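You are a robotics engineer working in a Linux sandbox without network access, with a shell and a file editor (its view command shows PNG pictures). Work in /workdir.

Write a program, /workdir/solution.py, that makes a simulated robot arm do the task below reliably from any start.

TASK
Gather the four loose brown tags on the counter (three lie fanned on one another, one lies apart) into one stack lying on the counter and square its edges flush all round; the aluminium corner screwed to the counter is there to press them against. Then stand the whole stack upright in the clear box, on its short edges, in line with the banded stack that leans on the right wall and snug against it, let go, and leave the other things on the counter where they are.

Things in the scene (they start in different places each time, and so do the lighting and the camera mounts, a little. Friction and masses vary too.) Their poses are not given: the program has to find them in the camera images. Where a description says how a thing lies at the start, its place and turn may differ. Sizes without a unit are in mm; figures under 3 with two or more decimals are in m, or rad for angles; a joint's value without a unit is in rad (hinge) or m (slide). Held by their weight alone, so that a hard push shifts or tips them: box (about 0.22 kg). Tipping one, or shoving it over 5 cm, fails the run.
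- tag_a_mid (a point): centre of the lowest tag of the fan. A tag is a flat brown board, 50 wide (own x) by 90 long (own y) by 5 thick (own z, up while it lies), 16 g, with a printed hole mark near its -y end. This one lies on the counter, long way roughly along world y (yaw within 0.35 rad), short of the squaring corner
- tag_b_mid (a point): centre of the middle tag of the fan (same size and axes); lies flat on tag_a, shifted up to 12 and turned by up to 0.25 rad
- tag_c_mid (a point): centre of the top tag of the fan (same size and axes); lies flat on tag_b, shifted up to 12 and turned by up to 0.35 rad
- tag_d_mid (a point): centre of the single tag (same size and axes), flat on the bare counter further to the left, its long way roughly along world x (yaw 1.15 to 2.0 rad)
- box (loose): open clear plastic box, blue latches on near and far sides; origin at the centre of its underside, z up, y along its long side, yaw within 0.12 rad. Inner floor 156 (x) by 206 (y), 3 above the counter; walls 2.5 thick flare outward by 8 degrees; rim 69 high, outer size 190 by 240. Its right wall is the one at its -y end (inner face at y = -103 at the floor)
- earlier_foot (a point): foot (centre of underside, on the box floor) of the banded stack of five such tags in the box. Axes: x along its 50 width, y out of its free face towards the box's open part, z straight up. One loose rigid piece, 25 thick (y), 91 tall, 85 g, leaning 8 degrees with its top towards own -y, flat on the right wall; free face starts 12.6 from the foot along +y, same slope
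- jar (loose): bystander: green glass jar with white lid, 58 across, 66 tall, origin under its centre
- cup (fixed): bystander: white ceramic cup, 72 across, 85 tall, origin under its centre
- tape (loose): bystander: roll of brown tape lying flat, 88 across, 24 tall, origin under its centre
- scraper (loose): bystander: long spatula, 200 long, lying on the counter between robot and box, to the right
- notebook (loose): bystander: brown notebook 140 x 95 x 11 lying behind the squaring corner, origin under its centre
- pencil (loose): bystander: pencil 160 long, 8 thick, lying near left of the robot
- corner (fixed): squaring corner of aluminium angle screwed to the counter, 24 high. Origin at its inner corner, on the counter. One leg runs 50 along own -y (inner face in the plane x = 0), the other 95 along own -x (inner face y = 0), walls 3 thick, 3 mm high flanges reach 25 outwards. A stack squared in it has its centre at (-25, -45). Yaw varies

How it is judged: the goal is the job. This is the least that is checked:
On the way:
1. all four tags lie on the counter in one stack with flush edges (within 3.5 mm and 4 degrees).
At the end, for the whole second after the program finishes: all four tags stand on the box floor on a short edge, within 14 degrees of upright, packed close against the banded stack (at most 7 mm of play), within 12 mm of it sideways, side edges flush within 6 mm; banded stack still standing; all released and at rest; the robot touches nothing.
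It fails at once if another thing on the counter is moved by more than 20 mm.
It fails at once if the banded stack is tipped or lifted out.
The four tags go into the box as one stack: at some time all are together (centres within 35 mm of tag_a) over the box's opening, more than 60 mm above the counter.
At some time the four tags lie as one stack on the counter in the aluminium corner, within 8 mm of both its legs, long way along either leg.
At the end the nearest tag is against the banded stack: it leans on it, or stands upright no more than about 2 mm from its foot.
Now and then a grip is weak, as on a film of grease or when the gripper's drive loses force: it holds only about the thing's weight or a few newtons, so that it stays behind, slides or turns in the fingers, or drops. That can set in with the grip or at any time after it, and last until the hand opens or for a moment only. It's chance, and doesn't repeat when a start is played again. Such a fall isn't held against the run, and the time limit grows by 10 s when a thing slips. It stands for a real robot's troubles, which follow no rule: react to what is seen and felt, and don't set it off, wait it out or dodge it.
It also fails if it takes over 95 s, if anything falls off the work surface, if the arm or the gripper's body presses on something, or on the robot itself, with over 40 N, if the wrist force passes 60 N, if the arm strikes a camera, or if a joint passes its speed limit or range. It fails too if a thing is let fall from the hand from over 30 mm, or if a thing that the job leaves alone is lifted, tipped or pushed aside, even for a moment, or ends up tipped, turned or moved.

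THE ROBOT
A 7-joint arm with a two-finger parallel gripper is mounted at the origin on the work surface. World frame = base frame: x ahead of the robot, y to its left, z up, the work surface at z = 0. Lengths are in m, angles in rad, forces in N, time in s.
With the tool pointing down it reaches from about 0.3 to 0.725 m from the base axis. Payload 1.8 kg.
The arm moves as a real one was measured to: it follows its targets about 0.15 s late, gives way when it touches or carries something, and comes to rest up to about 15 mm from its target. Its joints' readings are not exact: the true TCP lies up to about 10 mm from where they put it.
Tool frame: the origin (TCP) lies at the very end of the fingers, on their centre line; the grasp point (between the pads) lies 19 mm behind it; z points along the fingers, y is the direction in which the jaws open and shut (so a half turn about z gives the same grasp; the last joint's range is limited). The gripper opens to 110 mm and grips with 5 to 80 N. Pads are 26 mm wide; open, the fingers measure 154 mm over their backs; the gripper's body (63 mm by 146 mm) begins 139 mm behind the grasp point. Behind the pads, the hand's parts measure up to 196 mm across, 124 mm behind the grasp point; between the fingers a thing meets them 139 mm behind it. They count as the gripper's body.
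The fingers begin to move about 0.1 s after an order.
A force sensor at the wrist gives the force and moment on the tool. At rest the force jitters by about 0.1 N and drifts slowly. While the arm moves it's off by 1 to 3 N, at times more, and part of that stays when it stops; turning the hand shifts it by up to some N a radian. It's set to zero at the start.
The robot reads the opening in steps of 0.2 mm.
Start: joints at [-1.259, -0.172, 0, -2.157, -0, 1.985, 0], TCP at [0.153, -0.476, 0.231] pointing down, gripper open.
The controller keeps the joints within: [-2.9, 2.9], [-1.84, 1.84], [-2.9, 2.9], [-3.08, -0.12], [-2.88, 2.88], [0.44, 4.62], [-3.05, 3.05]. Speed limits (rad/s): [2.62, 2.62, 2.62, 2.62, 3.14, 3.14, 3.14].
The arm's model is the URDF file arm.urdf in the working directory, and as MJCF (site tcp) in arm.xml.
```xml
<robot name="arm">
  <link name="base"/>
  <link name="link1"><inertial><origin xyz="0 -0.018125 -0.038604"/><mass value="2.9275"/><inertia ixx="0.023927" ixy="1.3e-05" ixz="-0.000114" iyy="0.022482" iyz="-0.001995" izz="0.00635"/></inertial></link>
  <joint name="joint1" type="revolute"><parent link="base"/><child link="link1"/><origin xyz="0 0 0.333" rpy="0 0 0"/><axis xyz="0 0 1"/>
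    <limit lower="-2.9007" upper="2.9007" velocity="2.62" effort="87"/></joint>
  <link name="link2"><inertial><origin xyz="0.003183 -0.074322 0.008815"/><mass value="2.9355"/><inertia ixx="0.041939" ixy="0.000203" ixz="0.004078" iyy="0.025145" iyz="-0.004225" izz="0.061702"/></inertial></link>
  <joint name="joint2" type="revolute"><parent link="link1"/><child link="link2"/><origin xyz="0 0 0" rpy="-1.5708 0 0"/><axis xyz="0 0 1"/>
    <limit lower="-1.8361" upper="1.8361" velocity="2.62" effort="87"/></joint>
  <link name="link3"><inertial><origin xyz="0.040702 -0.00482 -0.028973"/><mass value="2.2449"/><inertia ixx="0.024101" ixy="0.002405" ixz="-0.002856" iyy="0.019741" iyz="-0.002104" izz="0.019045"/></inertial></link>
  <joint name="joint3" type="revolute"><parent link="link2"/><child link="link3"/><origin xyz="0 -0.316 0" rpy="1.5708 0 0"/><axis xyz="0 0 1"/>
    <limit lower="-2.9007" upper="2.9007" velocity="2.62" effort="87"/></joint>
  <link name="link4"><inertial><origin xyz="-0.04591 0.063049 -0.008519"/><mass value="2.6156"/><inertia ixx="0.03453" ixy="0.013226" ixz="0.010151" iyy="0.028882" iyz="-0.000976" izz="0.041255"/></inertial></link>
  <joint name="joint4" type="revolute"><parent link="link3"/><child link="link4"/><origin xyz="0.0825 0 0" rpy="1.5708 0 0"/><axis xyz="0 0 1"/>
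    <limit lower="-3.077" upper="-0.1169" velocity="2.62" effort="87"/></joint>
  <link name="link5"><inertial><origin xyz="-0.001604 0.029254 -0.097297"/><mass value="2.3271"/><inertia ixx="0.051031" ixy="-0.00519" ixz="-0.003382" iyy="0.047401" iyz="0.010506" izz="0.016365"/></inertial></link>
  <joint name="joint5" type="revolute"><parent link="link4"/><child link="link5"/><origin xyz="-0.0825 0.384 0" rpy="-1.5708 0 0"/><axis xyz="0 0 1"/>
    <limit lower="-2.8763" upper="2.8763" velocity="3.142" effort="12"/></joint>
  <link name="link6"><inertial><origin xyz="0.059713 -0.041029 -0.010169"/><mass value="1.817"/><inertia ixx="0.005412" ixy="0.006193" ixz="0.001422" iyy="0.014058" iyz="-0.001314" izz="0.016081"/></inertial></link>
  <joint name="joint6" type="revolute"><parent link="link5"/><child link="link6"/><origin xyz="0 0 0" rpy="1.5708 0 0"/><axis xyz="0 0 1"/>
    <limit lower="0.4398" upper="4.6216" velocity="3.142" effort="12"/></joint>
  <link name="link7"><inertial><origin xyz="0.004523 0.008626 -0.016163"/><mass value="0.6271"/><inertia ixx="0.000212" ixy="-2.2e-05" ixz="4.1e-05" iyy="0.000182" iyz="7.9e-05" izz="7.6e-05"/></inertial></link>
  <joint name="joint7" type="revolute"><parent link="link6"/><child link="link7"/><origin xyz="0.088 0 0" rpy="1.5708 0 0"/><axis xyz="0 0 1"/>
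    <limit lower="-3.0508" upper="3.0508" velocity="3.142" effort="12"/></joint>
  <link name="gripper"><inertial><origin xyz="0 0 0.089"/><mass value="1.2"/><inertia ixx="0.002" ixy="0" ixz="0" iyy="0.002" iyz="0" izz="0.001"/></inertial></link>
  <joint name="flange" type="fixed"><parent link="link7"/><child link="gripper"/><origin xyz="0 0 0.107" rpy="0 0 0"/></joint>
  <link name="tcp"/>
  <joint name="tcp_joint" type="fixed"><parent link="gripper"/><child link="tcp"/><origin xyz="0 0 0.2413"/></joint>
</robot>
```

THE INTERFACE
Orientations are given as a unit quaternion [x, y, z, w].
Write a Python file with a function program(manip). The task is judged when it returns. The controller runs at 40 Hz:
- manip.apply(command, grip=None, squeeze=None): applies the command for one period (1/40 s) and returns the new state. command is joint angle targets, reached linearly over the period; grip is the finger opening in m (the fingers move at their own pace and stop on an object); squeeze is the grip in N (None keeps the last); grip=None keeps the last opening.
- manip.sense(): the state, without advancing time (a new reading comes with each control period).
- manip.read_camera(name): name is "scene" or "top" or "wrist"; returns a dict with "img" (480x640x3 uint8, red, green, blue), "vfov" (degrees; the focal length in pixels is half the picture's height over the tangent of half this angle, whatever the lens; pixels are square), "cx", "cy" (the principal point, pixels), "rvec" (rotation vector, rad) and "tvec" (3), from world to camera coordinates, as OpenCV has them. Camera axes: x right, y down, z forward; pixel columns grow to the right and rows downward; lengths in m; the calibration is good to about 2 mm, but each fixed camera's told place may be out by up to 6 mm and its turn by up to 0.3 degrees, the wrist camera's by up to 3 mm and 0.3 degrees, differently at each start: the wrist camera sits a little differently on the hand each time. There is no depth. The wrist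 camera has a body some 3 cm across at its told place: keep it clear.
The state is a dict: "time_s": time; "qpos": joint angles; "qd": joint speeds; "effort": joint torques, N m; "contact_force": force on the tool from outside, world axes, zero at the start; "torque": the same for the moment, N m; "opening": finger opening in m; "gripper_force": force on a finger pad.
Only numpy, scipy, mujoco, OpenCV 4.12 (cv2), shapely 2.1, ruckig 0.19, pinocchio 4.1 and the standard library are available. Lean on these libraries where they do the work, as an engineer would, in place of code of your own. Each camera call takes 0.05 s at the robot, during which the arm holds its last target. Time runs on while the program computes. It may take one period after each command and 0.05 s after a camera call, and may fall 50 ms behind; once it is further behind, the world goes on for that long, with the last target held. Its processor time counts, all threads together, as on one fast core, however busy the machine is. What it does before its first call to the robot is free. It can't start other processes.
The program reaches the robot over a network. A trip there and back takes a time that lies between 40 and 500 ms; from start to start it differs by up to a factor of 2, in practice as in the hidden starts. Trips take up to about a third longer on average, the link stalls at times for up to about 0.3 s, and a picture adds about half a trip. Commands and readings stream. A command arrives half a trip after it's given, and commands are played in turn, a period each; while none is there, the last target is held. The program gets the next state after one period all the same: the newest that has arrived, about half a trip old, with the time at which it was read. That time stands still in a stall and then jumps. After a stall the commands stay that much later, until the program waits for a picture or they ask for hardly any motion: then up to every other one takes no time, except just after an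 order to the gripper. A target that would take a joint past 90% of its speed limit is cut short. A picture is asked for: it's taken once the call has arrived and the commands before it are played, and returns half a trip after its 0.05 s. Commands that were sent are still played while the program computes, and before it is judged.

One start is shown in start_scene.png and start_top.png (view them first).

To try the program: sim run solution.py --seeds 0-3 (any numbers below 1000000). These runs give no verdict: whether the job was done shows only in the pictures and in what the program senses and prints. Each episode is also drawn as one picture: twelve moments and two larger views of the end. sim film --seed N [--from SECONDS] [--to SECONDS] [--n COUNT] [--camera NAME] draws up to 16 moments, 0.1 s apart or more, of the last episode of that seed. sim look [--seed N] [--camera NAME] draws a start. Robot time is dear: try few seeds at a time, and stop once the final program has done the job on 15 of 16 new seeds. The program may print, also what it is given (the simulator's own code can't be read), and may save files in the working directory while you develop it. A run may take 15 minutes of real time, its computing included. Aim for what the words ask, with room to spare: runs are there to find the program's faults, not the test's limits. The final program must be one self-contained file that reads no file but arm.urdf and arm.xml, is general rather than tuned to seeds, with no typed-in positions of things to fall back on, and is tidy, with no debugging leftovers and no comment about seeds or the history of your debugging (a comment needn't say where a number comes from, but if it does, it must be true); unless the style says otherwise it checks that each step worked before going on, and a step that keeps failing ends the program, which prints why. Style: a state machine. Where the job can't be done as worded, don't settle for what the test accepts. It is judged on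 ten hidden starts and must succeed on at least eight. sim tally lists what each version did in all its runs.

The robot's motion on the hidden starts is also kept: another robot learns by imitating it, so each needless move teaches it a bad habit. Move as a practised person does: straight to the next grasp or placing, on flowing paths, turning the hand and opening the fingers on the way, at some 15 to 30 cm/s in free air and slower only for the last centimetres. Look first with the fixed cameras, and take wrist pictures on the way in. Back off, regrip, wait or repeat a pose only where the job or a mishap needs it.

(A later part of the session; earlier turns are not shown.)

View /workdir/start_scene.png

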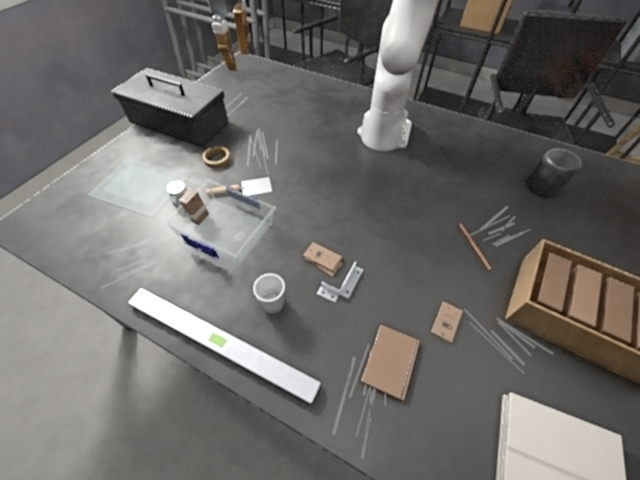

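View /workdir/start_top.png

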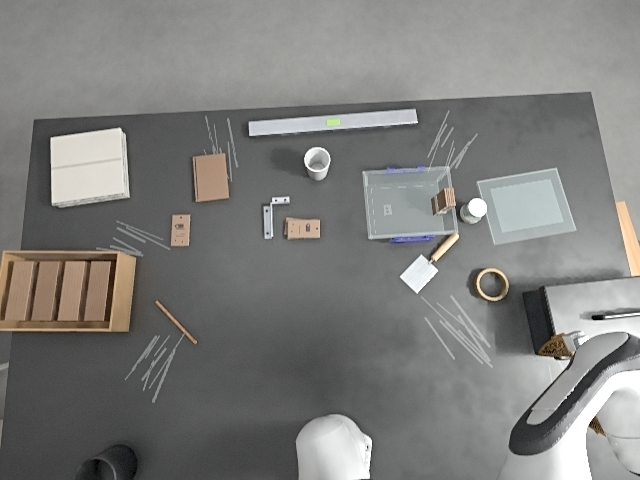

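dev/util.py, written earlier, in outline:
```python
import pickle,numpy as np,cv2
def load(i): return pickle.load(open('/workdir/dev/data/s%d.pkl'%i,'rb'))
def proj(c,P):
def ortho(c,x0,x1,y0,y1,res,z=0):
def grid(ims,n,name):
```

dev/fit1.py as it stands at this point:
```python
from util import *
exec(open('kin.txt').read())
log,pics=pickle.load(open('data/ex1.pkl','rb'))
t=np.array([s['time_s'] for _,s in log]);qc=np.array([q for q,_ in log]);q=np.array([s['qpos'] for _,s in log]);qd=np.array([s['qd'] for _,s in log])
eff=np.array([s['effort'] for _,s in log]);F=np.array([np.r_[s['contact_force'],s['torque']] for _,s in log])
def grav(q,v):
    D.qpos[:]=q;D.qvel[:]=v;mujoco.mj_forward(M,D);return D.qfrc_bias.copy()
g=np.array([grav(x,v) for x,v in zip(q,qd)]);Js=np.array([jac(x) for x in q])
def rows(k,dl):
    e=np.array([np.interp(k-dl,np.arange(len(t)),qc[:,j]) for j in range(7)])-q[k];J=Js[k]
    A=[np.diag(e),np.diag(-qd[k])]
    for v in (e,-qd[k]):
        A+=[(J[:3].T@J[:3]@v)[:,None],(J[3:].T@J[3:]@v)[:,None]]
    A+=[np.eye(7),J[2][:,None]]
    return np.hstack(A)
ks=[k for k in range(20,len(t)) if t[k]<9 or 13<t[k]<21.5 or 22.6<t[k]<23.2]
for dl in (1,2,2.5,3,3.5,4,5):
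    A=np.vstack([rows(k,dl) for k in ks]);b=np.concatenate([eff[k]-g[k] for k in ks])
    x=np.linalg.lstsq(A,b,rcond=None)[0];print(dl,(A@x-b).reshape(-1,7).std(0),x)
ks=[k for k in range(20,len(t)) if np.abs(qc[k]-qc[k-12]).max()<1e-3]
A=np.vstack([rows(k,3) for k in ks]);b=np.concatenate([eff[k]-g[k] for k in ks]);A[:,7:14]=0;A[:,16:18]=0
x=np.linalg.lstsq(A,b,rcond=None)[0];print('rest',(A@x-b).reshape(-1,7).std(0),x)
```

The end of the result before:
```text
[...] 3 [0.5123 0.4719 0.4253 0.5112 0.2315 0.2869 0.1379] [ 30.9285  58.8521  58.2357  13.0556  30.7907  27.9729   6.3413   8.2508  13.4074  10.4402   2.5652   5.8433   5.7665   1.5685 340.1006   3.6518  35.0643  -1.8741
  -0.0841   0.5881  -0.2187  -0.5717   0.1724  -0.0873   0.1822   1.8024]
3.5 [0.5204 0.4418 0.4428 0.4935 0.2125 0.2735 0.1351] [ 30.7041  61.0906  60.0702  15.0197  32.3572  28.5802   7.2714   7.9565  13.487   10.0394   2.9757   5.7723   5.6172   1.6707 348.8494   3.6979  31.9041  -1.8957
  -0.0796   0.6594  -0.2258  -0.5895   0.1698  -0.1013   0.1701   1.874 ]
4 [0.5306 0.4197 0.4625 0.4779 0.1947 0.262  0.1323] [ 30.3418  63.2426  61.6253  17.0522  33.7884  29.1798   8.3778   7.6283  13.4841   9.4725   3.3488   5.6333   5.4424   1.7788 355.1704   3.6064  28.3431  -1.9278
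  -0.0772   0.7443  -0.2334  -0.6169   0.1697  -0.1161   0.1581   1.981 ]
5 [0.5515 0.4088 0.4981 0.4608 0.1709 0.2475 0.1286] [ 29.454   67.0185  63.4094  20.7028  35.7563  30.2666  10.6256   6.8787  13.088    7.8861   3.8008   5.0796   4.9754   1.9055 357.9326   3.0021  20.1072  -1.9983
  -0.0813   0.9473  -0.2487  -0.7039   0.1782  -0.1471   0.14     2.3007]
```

```bash
cd /workdir/dev; cat > fit3.py <<'E'
exec(open('fit2.py').read().split('def rows')[0])
Kq=np.array([40,30,50,25,35,25,10.]);Kx=np.array([750]*3+[15.]*3);Dq=np.array([4,6,5,5,3,2,1.]);Dx=np.array([37]*3+[2.]*3)
Jf=Js.copy()
for k in range(len(t)): Jf[k,:3]+=sk(Rs[k][:,2]*.2413)@Js[k,3:]
K=np.diag(Kq)+np.einsum('kia,i,kib->kab',Jf,Kx,Jf);Dm=np.diag(Dq)+np.einsum('kia,i,kib->kab',Jf,Dx,Jf)
qt=q+np.linalg.solve(K,(eff-g+np.einsum('kab,kb->ka',Dm,qd))[...,None])[...,0]
vc=np.gradient(qc,axis=0)*40
n=np.arange(len(t))/40
plot([('lag j%d'%j,n[:520],np.c_[(qc-qt)[:,j],vc[:,j]*.1,(qc-q)[:,j]][:520]) for j in range(7)],'/tmp/a.png')
# friction: eff - bias - M qdd + J^T F
tt=np.maximum.accumulate(t)+np.arange(len(t))*1e-6
from scipy.ndimage import gaussian_filter1d as gf
qdd=np.gradient(gf(qd,2,axis=0),axis=0)*40
fr=[]
for k in range(len(t)):
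    D.qpos[:]=q[k];D.qvel[:]=qd[k];mujoco.mj_forward(M,D);r=np.zeros(7);mujoco.mj_mulM(M,D,r,qdd[k]);fr.append(eff[k]-g[k]-r)
fr=np.array(fr);ok=(t<21.5)
for j in range(7):
    m=ok&(np.abs(qd[:,j])>.02);A=np.c_[np.sign(qd[m,j]),qd[m,j],np.ones(m.sum())];x=np.linalg.lstsq(A,fr[m,j],rcond=None)[0];print(j,m.sum(),x,(A@x-fr[m,j]).std())
plot([('fr j%d'%j,n[:850],np.c_[fr[:,j],np.clip(qd[:,j]*10,-1.5,1.5)][:850]) for j in range(7)],'/tmp/b.png')
E
python fit3.py
```

View /tmp/a.png

View /tmp/b.png

```text
Traceback (most recent call last):
  File "/workdir/dev/fit3.py", line 1, in <module>
    exec(open('fit2.py').read().split('def rows')[0])
    ~~~~^^^^^^^^^^^^^^^^^^^^^^^^^^^^^^^^^^^^^^^^^^^^^
  File "<string>", line 1
    exec(open('fit1.py').read().split('
                                      ^
SyntaxError: unterminated string literal (detected at line 1)
```

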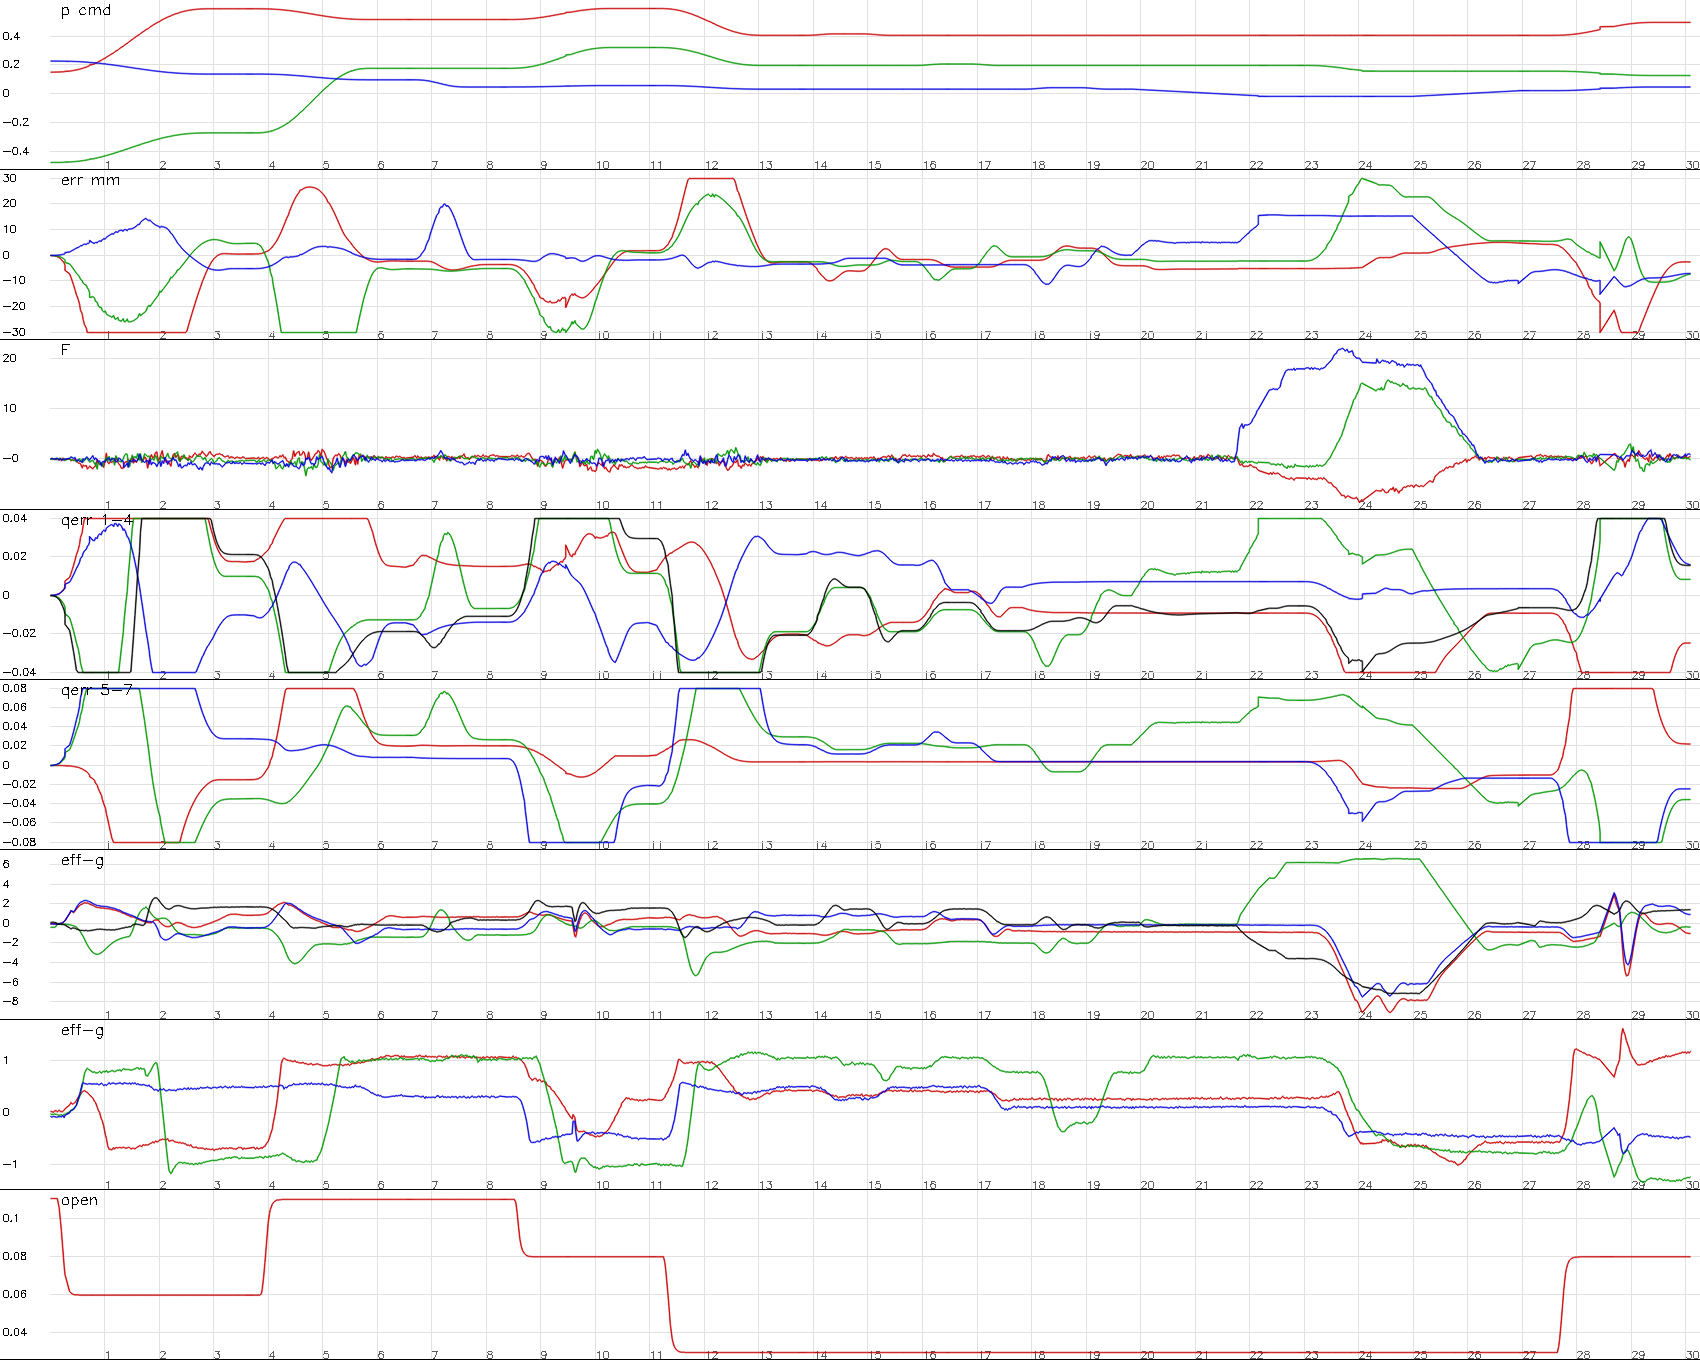

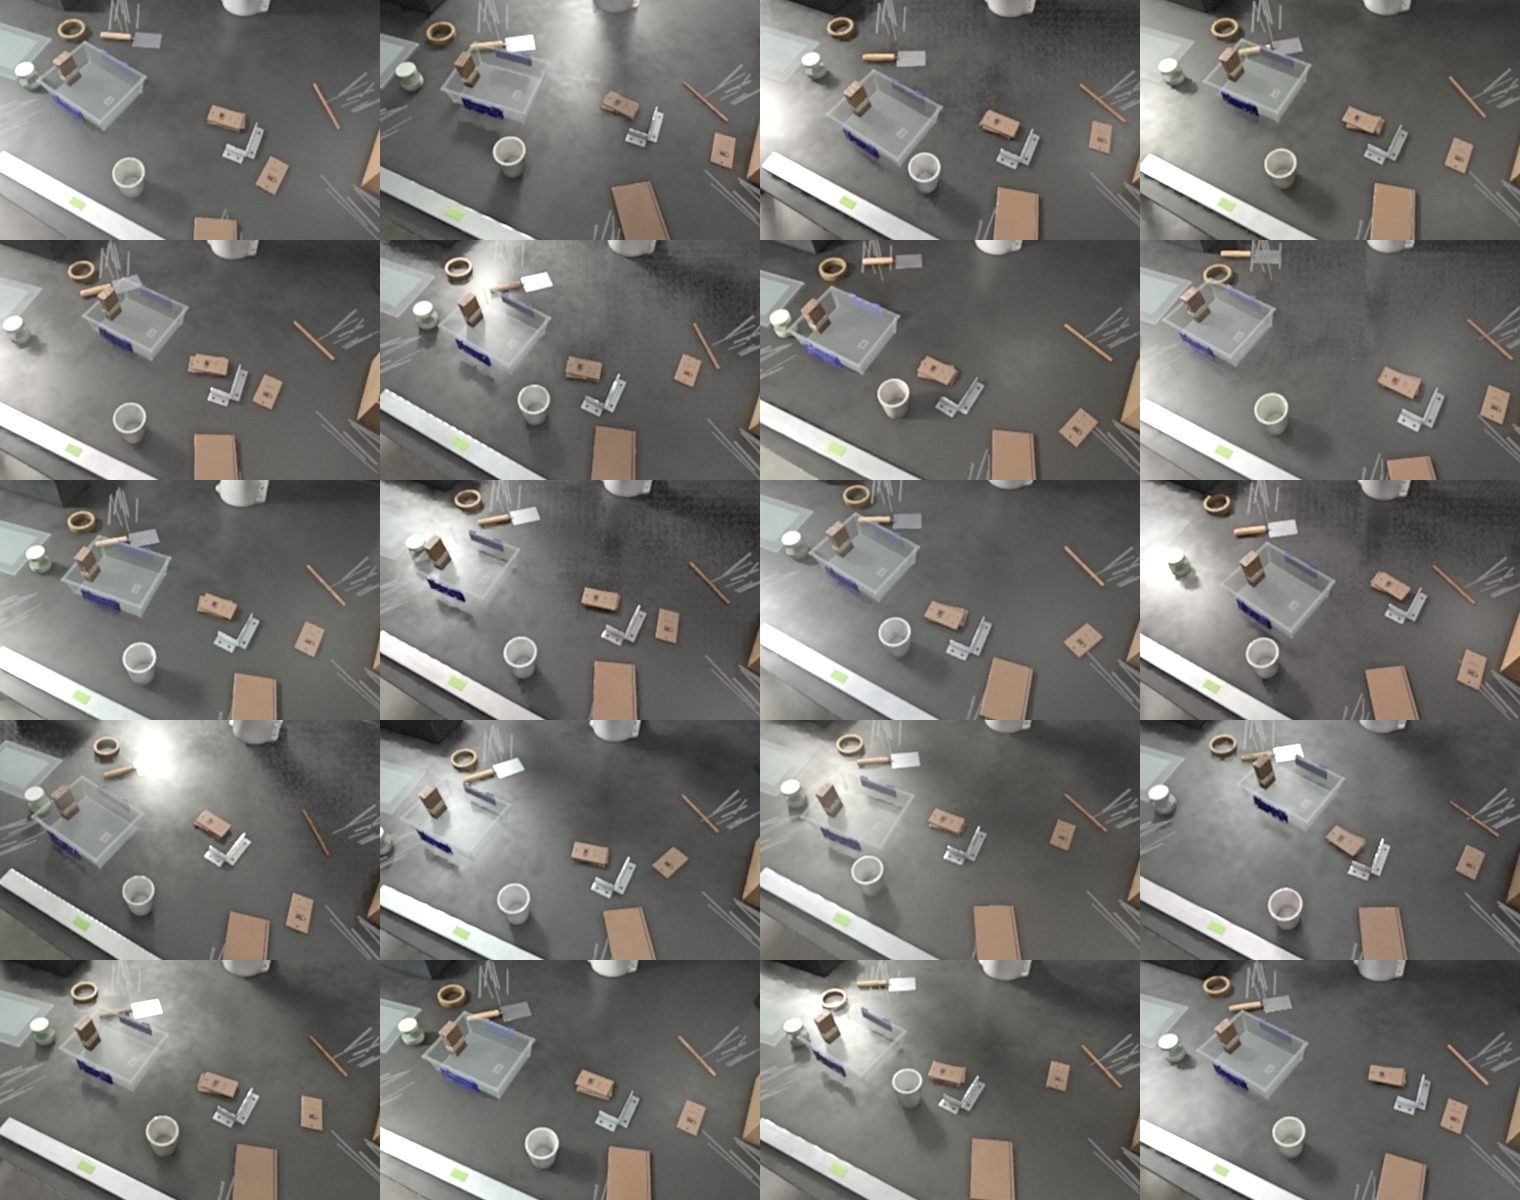

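```bash
cd /workdir/dev; (sed '/^def rows/,$d' fit1.py; sed -n 2,3p fit2.py; tail -n +2 fit3.py) > fit4.py; python fit4.py; python -c "
import cv2,numpy as np
cv2.imwrite('/tmp/a.png',np.vstack([cv2.resize(cv2.imread(f),None,fx=1,fy=.7,interpolation=cv2.INTER_AREA) for f in ('/tmp/a.png','/tmp/b.png')]))"
```

View /tmp/a.png

```text
0 362 [ 0.817  -0.3736 -0.1752] 0.19386284364301087
1 352 [ 1.1489  0.5137 -1.3174] 0.20893756705540956
2 302 [0.6163 0.3141 0.0972] 0.17630077453853696
3 342 [ 0.9497 -0.1565  0.7491] 0.11742340689649533
4 167 [ 0.8448 -0.1374  0.1645] 0.04586857944339523
5 336 [ 1.0241 -0.4334  0.037 ] 0.06030461254334525
6 314 [ 0.4955 -0.0471  0.0224] 0.03723000153341176
```

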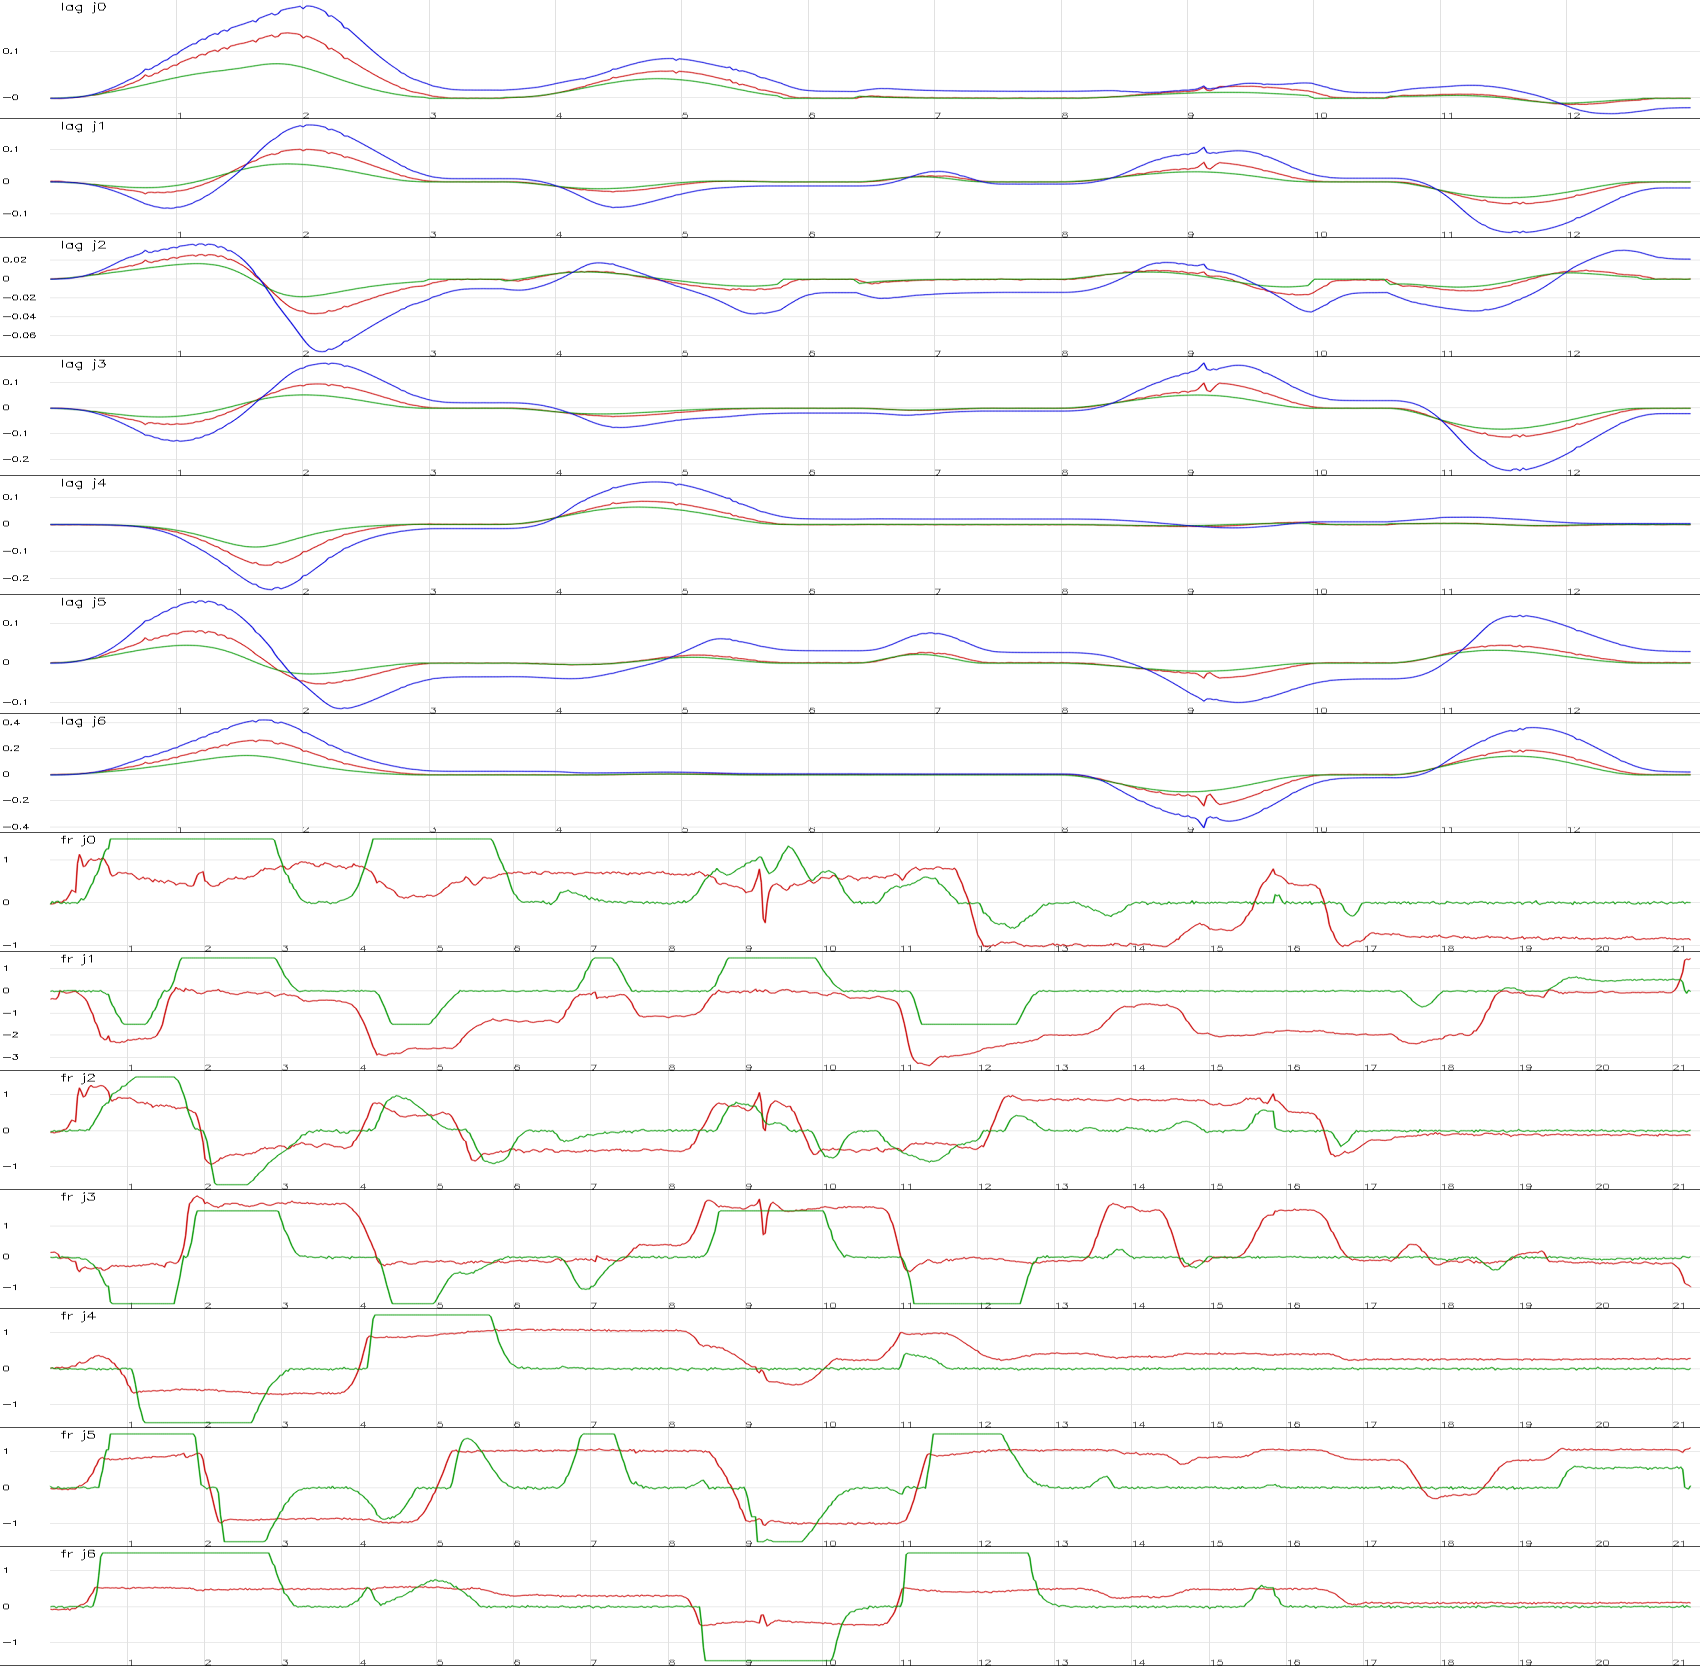

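```bash
cd /workdir/dev; mkdir -p parts; cat > parts/1_head.py <<'E'
"""Gather four tags, square them in the corner and stand them in the box.

The hand's pose is (x, y, z, yaw, tilt). At yaw 0 the jaws close along world x and the wrist
camera is on the -y side; a positive tilt leans the hand towards the camera's side.
"""
from collections import deque

import cv2
import mujoco
import numpy as np
from scipy.spatial.transform import Rotation

cv2.setNumThreads(1)

DT = 1 / 40
E
cat > parts/2_arm.py <<'E'


# ---------------------------------------------------------------- motion

def turn(yaw, tilt=0.0):
    """Rotation by tilt about x and then by yaw about z."""
    cy, sy, ct, st = np.cos(yaw), np.sin(yaw), np.cos(tilt), np.sin(tilt)
    return np.array([[cy, -sy * ct, sy * st], [sy, cy * ct, -cy * st], [0, st, ct]])


def tool_axes(yaw, tilt):
    return turn(yaw, tilt) @ np.array([[0, -1, 0], [-1, 0, 0], [0, 0, -1.0]])


class Stroke:
    """A straight move by `delta` with smooth speed ramps. Overlapping strokes add up to a curve."""

    def __init__(self, delta, start, speed, ramp):
        cruise = max(np.linalg.norm(delta[:3]) / speed, np.linalg.norm(delta[3:]) / TURN_SPEED)
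        self.delta, self.start, self.ramp = delta, start, ramp
        self.cruise = max(cruise, ramp)
        self.end = start + self.cruise + ramp

    def at(self, t):
        def ramped(u):
            v = np.clip(u, 0, self.ramp)
            w = np.pi / self.ramp
            return (v - np.sin(w * v) / w) / 2 + max(u - self.ramp, 0)

        t -= self.start
        return self.delta * (ramped(t) - ramped(t - self.cruise)) / self.cruise


class Leg:
    """A waypoint, with how early its stroke starts before the last one has ended."""

    def __init__(self, pose, speed=None, overlap=0.0, ramp=None, grip=None):
        self.pose, self.speed, self.overlap = np.array(pose, float), speed or FREE_SPEED, overlap
        self.ramp, self.grip = ramp, grip


class Arm:
    """Follows hand poses, adding to the targets what the soft joint servo loses to friction and inertia."""

    JOINT_SPRING = np.diag([40.0, 30, 50, 25, 35, 25, 10])
    JOINT_DAMPER = np.diag([4.0, 6, 5, 5, 3, 2, 1])
    FLANGE_SPRING = np.array([750.0, 750, 750, 15, 15, 15])
    FLANGE_DAMPER = np.array([37.0, 37, 37, 2, 2, 2])
    FRICTION = np.array([0.82, 1.1, 0.62, 0.92, 0.83, 0.98, 0.48])
    BIAS = np.array([-0.15, -1.25, 0.1, 0.75, 0.16, 0.04, 0.02])
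    DEADBAND = np.array([1.0, 1.0, 1.5, 1.0, 2.0, 2.0, 3.0]) * 1e-3
    LAG = 6                     # periods from giving a target to reading its effect
    MOVING = [0, 1, 3, 4, 5, 6]  # joint 3 stays put, which makes the posture unique

    def __init__(self, manip):
        self.model = mujoco.MjModel.from_xml_path("arm.xml")
        self.data = mujoco.MjData(self.model)
        self.manip = manip
        self.state = manip.sense()
        self.q = np.array(self.state["qpos"])
        self.pose = self.measured()
        self.rate = np.zeros(7)
        self.push = np.zeros(7)
        self.friction = np.array([self.BIAS - self.FRICTION, self.BIAS + self.FRICTION])
        self.past = deque([self.q] * self.LAG, maxlen=self.LAG)
        self.forces = deque([np.zeros(3)] * 16, maxlen=16)
        self.opening, self.squeeze = None, None

    def kinematics(self, q):
        self.data.qpos[:] = q
        mujoco.mj_kinematics(self.model, self.data)
        mujoco.mj_comPos(self.model, self.data)
        return self.data.site_xpos[0].copy(), self.data.site_xmat[0].reshape(3, 3).copy()

    def jacobian(self, point):
        jac = np.zeros((6, 7))
        mujoco.mj_jac(self.model, self.data, jac[:3], jac[3:], point, self.model.nbody - 1)
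        return jac

    def measured(self):
        """The hand's pose according to the latest joint readings."""
        p, axes = self.kinematics(self.state["qpos"])
        yaw = np.arctan2(-axes[1, 1], -axes[0, 1])
        along = turn(yaw).T @ axes[:, 2]
        return np.array([*p, yaw, np.arctan2(along[1], -along[2])])

    def solve(self, pose):
        q, goal = self.q.copy(), tool_axes(*pose[3:])
        for _ in range(2):
            p, axes = self.kinematics(q)
            error = np.r_[pose[:3] - p, Rotation.from_matrix(goal @ axes.T).as_rotvec()]
            jac = self.jacobian(p)[:, self.MOVING]
            q[self.MOVING] += np.linalg.solve(jac.T @ jac + 1e-5 * np.eye(6), jac.T @ error)
        return q

    def step(self, pose):
        """Advances one period towards `pose`."""
        q = self.solve(pose)
        rate = (q - self.q) / DT
        accel = np.clip((rate - self.rate) / DT, -4, 4)
        self.kinematics(q)
        jac = self.jacobian(self.data.xpos[-1])
        spring = self.JOINT_SPRING + jac.T * self.FLANGE_SPRING @ jac
        damper = self.JOINT_DAMPER + jac.T * self.FLANGE_DAMPER @ jac
        inertia = np.zeros(7)
        mujoco.mj_forward(self.model, self.data)
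        mujoco.mj_mulM(self.model, self.data, inertia, accel)
        wanted = 0.25 * rate + self.past[0] - self.state["qpos"]
        self.push += 0.4 * (np.clip(wanted / self.DEADBAND, -1, 1) - self.push)
        low, high = self.friction
        torque = (high + low) / 2 + 0.95 * self.push * (high - low) / 2 + damper @ rate + inertia
        self.state = self.manip.apply(q + np.linalg.solve(spring, torque), self.opening, self.squeeze)
        self.q, self.rate, self.pose = q, rate, np.array(pose, float)
        self.past.append(q)
        self.forces.append(np.array(self.state["contact_force"]))

    def force(self, periods=3):
        return np.mean(list(self.forces)[-periods:], axis=0)

    def follow(self, legs, until=None):
        """Runs through the legs on one curve. Returns whether `until` cut it short."""
        origin, strokes, last, end = self.pose, [], self.pose, 0.0
        for leg in legs:
            delta = leg.pose - last
            reach = max(np.linalg.norm(delta[:3]), 0.15 * np.linalg.norm(delta[3:]))
            ramp = leg.ramp or np.clip(np.sqrt(1.6 * reach), 0.15, 0.55)
            start = max(end - leg.overlap, strokes[-1].start if strokes else 0.0)
            strokes.append(Stroke(delta, start, leg.speed, ramp))
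            last, end = leg.pose, max(end, strokes[-1].end)
        for t in np.arange(DT, end + DT, DT):
            for leg, stroke in zip(legs, strokes):
                if leg.grip is not None and t - DT <= stroke.start + 1e-9 < t:
                    self.opening = leg.grip
            self.step(origin + sum(stroke.at(t) for stroke in strokes))
            if until and until():
                return True
        return False

    def hold(self, seconds, until=None):
        for _ in range(round(seconds / DT)):
            self.step(self.pose)
            if until and until():
                return True
        return False
E
cat > fake.py <<'E'
from util import *
import mujoco,os,time
os.chdir('/workdir')
FREE_SPEED=.28;TURN_SPEED=1.1
exec(open('dev/parts/1_head.py').read()+open('dev/parts/2_arm.py').read())
class Fake:
    def __init__(s,fs=1,lag=2):
        s.M=mujoco.MjModel.from_xml_path('arm.xml');s.M.opt.timestep=1/480;s.M.opt.noslip_iterations=5
        s.M.dof_frictionloss[:]=np.array([0.82,1.15,0.62,0.95,0.85,1.0,0.5])*fs;s.D=mujoco.MjData(s.M);s.D.qpos[:]=[-1.259, -0.172, 0, -2.157, -0, 1.985, 0]
        s.c=[s.D.qpos.copy()]*(lag+1);s.st=[s.read()]*lag;s.log=[]
    def read(s): return dict(qpos=s.D.qpos.copy(),qd=s.D.qvel.copy(),contact_force=np.zeros(3),time_s=s.D.time)
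    def sense(s): return s.st[0]
    def apply(s,q,g=None,sq=None):
        s.c.append(q.copy());a,b=s.c[0],s.c[1];s.c.pop(0);M,D=s.M,s.D
        for i in range(12):
            mujoco.mj_step1(M,D);J=np.zeros((6,7));mujoco.mj_jac(M,D,J[:3],J[3:],D.xpos[-1],M.nbody-1)
            K=Arm.JOINT_SPRING+J.T*Arm.FLANGE_SPRING@J;B=Arm.JOINT_DAMPER+J.T*Arm.FLANGE_DAMPER@J
            D.qfrc_applied[:]=D.qfrc_bias+K@(a+(b-a)*(i+1)/12-D.qpos)-B@D.qvel-np.array([-.17,-1.3,.1,.75,.16,.04,.02]);mujoco.mj_step2(M,D)
        s.log.append((D.site_xpos[0].copy(),q.copy()));s.st.append(s.read());s.st.pop(0);return s.st[0]
rows=[]
for fs,lag in((1,2),(.85,3),(1.15,3)):
    f=Fake(fs,lag);a=Arm(f);ref=[];old=a.step
    def st(p): old(p);ref.append(p[:3].copy())
    a.step=st
    a.follow([Leg([.55,.33,.06,1.57,0])]);a.hold(.2)
    a.follow([Leg([.553,.335,.01,1.5,0],.15),Leg([.553,.335,.0,1.5,0],.025,.3)]);a.hold(.4)
    a.follow([Leg([.553,.335,.06,1.5,0]),Leg([.5,.15,.06,0,0],overlap=.35),Leg([.5,.15,.02,0,0],.1,.35)]);a.hold(.4)
    a.follow([Leg([.5,.15,.0,0,0],.03)]);a.hold(.4)
    a.follow([Leg([.54,.17,.0,0,0],.05)]);a.hold(.4)
    a.follow([Leg([.54,.16,.0,0,.7],.05)]);a.hold(.4)
    a.follow([Leg([.54,.16,.13,0,.7]),Leg([.6,-.27,.13,0,-.7],overlap=.4)]);a.hold(1.4)
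    P=np.array([l[0] for l in f.log]);ref=np.array(ref);t=np.arange(len(P)-lag)/40
    rows+=[('err',t,((P[lag:]-ref[:-lag])*1e3).clip(-5,5))]
rows+=[('speed',t,np.linalg.norm(np.gradient(P[lag:],axis=0),axis=1)*40),('cmd',t,np.array([l[1] for l in f.log])[lag:]),('cmdv',t,np.gradient(np.array([l[1] for l in f.log]),axis=0)[lag:]*40)]
plot(rows,'/tmp/a.png')
E
python fake.py
```

View /tmp/a.png

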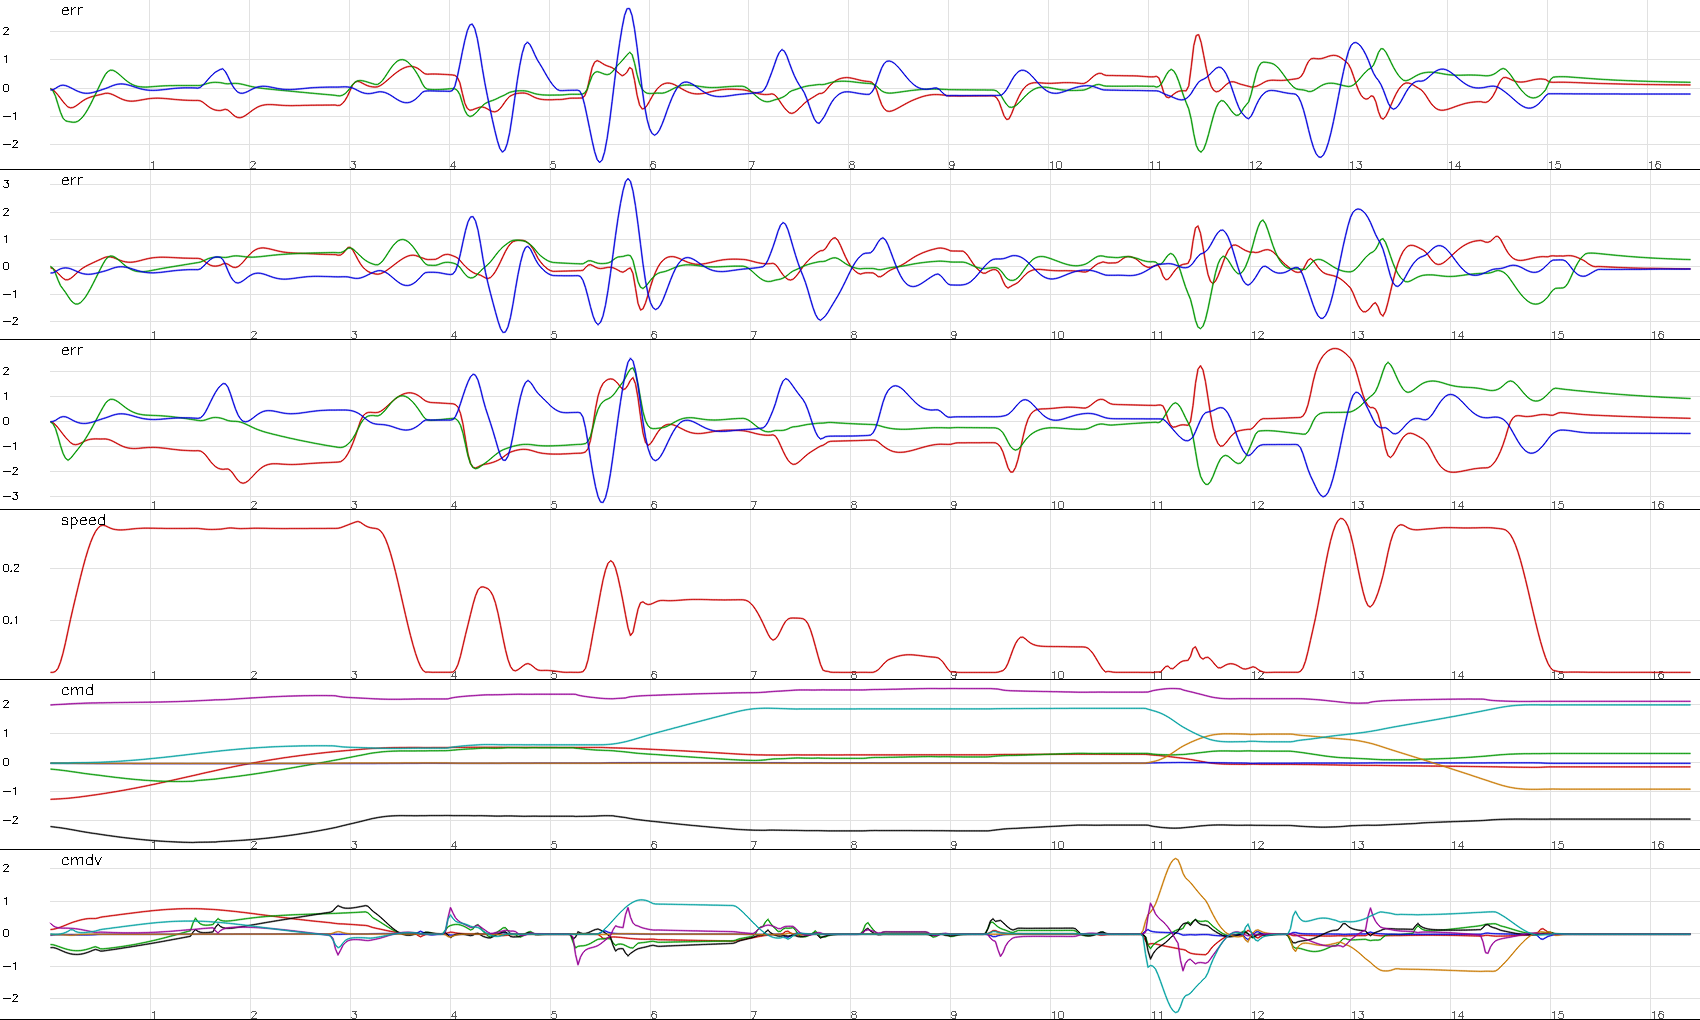

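```bash
cd /workdir/dev; python - <<'E'
from util import *
log,pics=pickle.load(open('data/ex1.pkl','rb'))
def z(i,x,y,w=160,h=140,k=4): return cv2.resize(pics[i]['img'][y:y+h,x:x+w],None,fx=k,fy=k,interpolation=cv2.INTER_NEAREST)
def ch(a):
    a=a.astype('f');c=(a[...,0]-a[...,2])/(a.sum(-1)+15);return np.repeat(np.clip(c*900+20,0,255).astype(np.uint8)[...,None],3,2)
A=[z(0,260,165),z(6,250,170),z(2,190,310)]
B=[z(3,170,230),z(3,470,200),z(4,90,190)]
grid(A+[ch(a) for a in A]+B,3,'/tmp/a.png')
E
```

View /tmp/a.png

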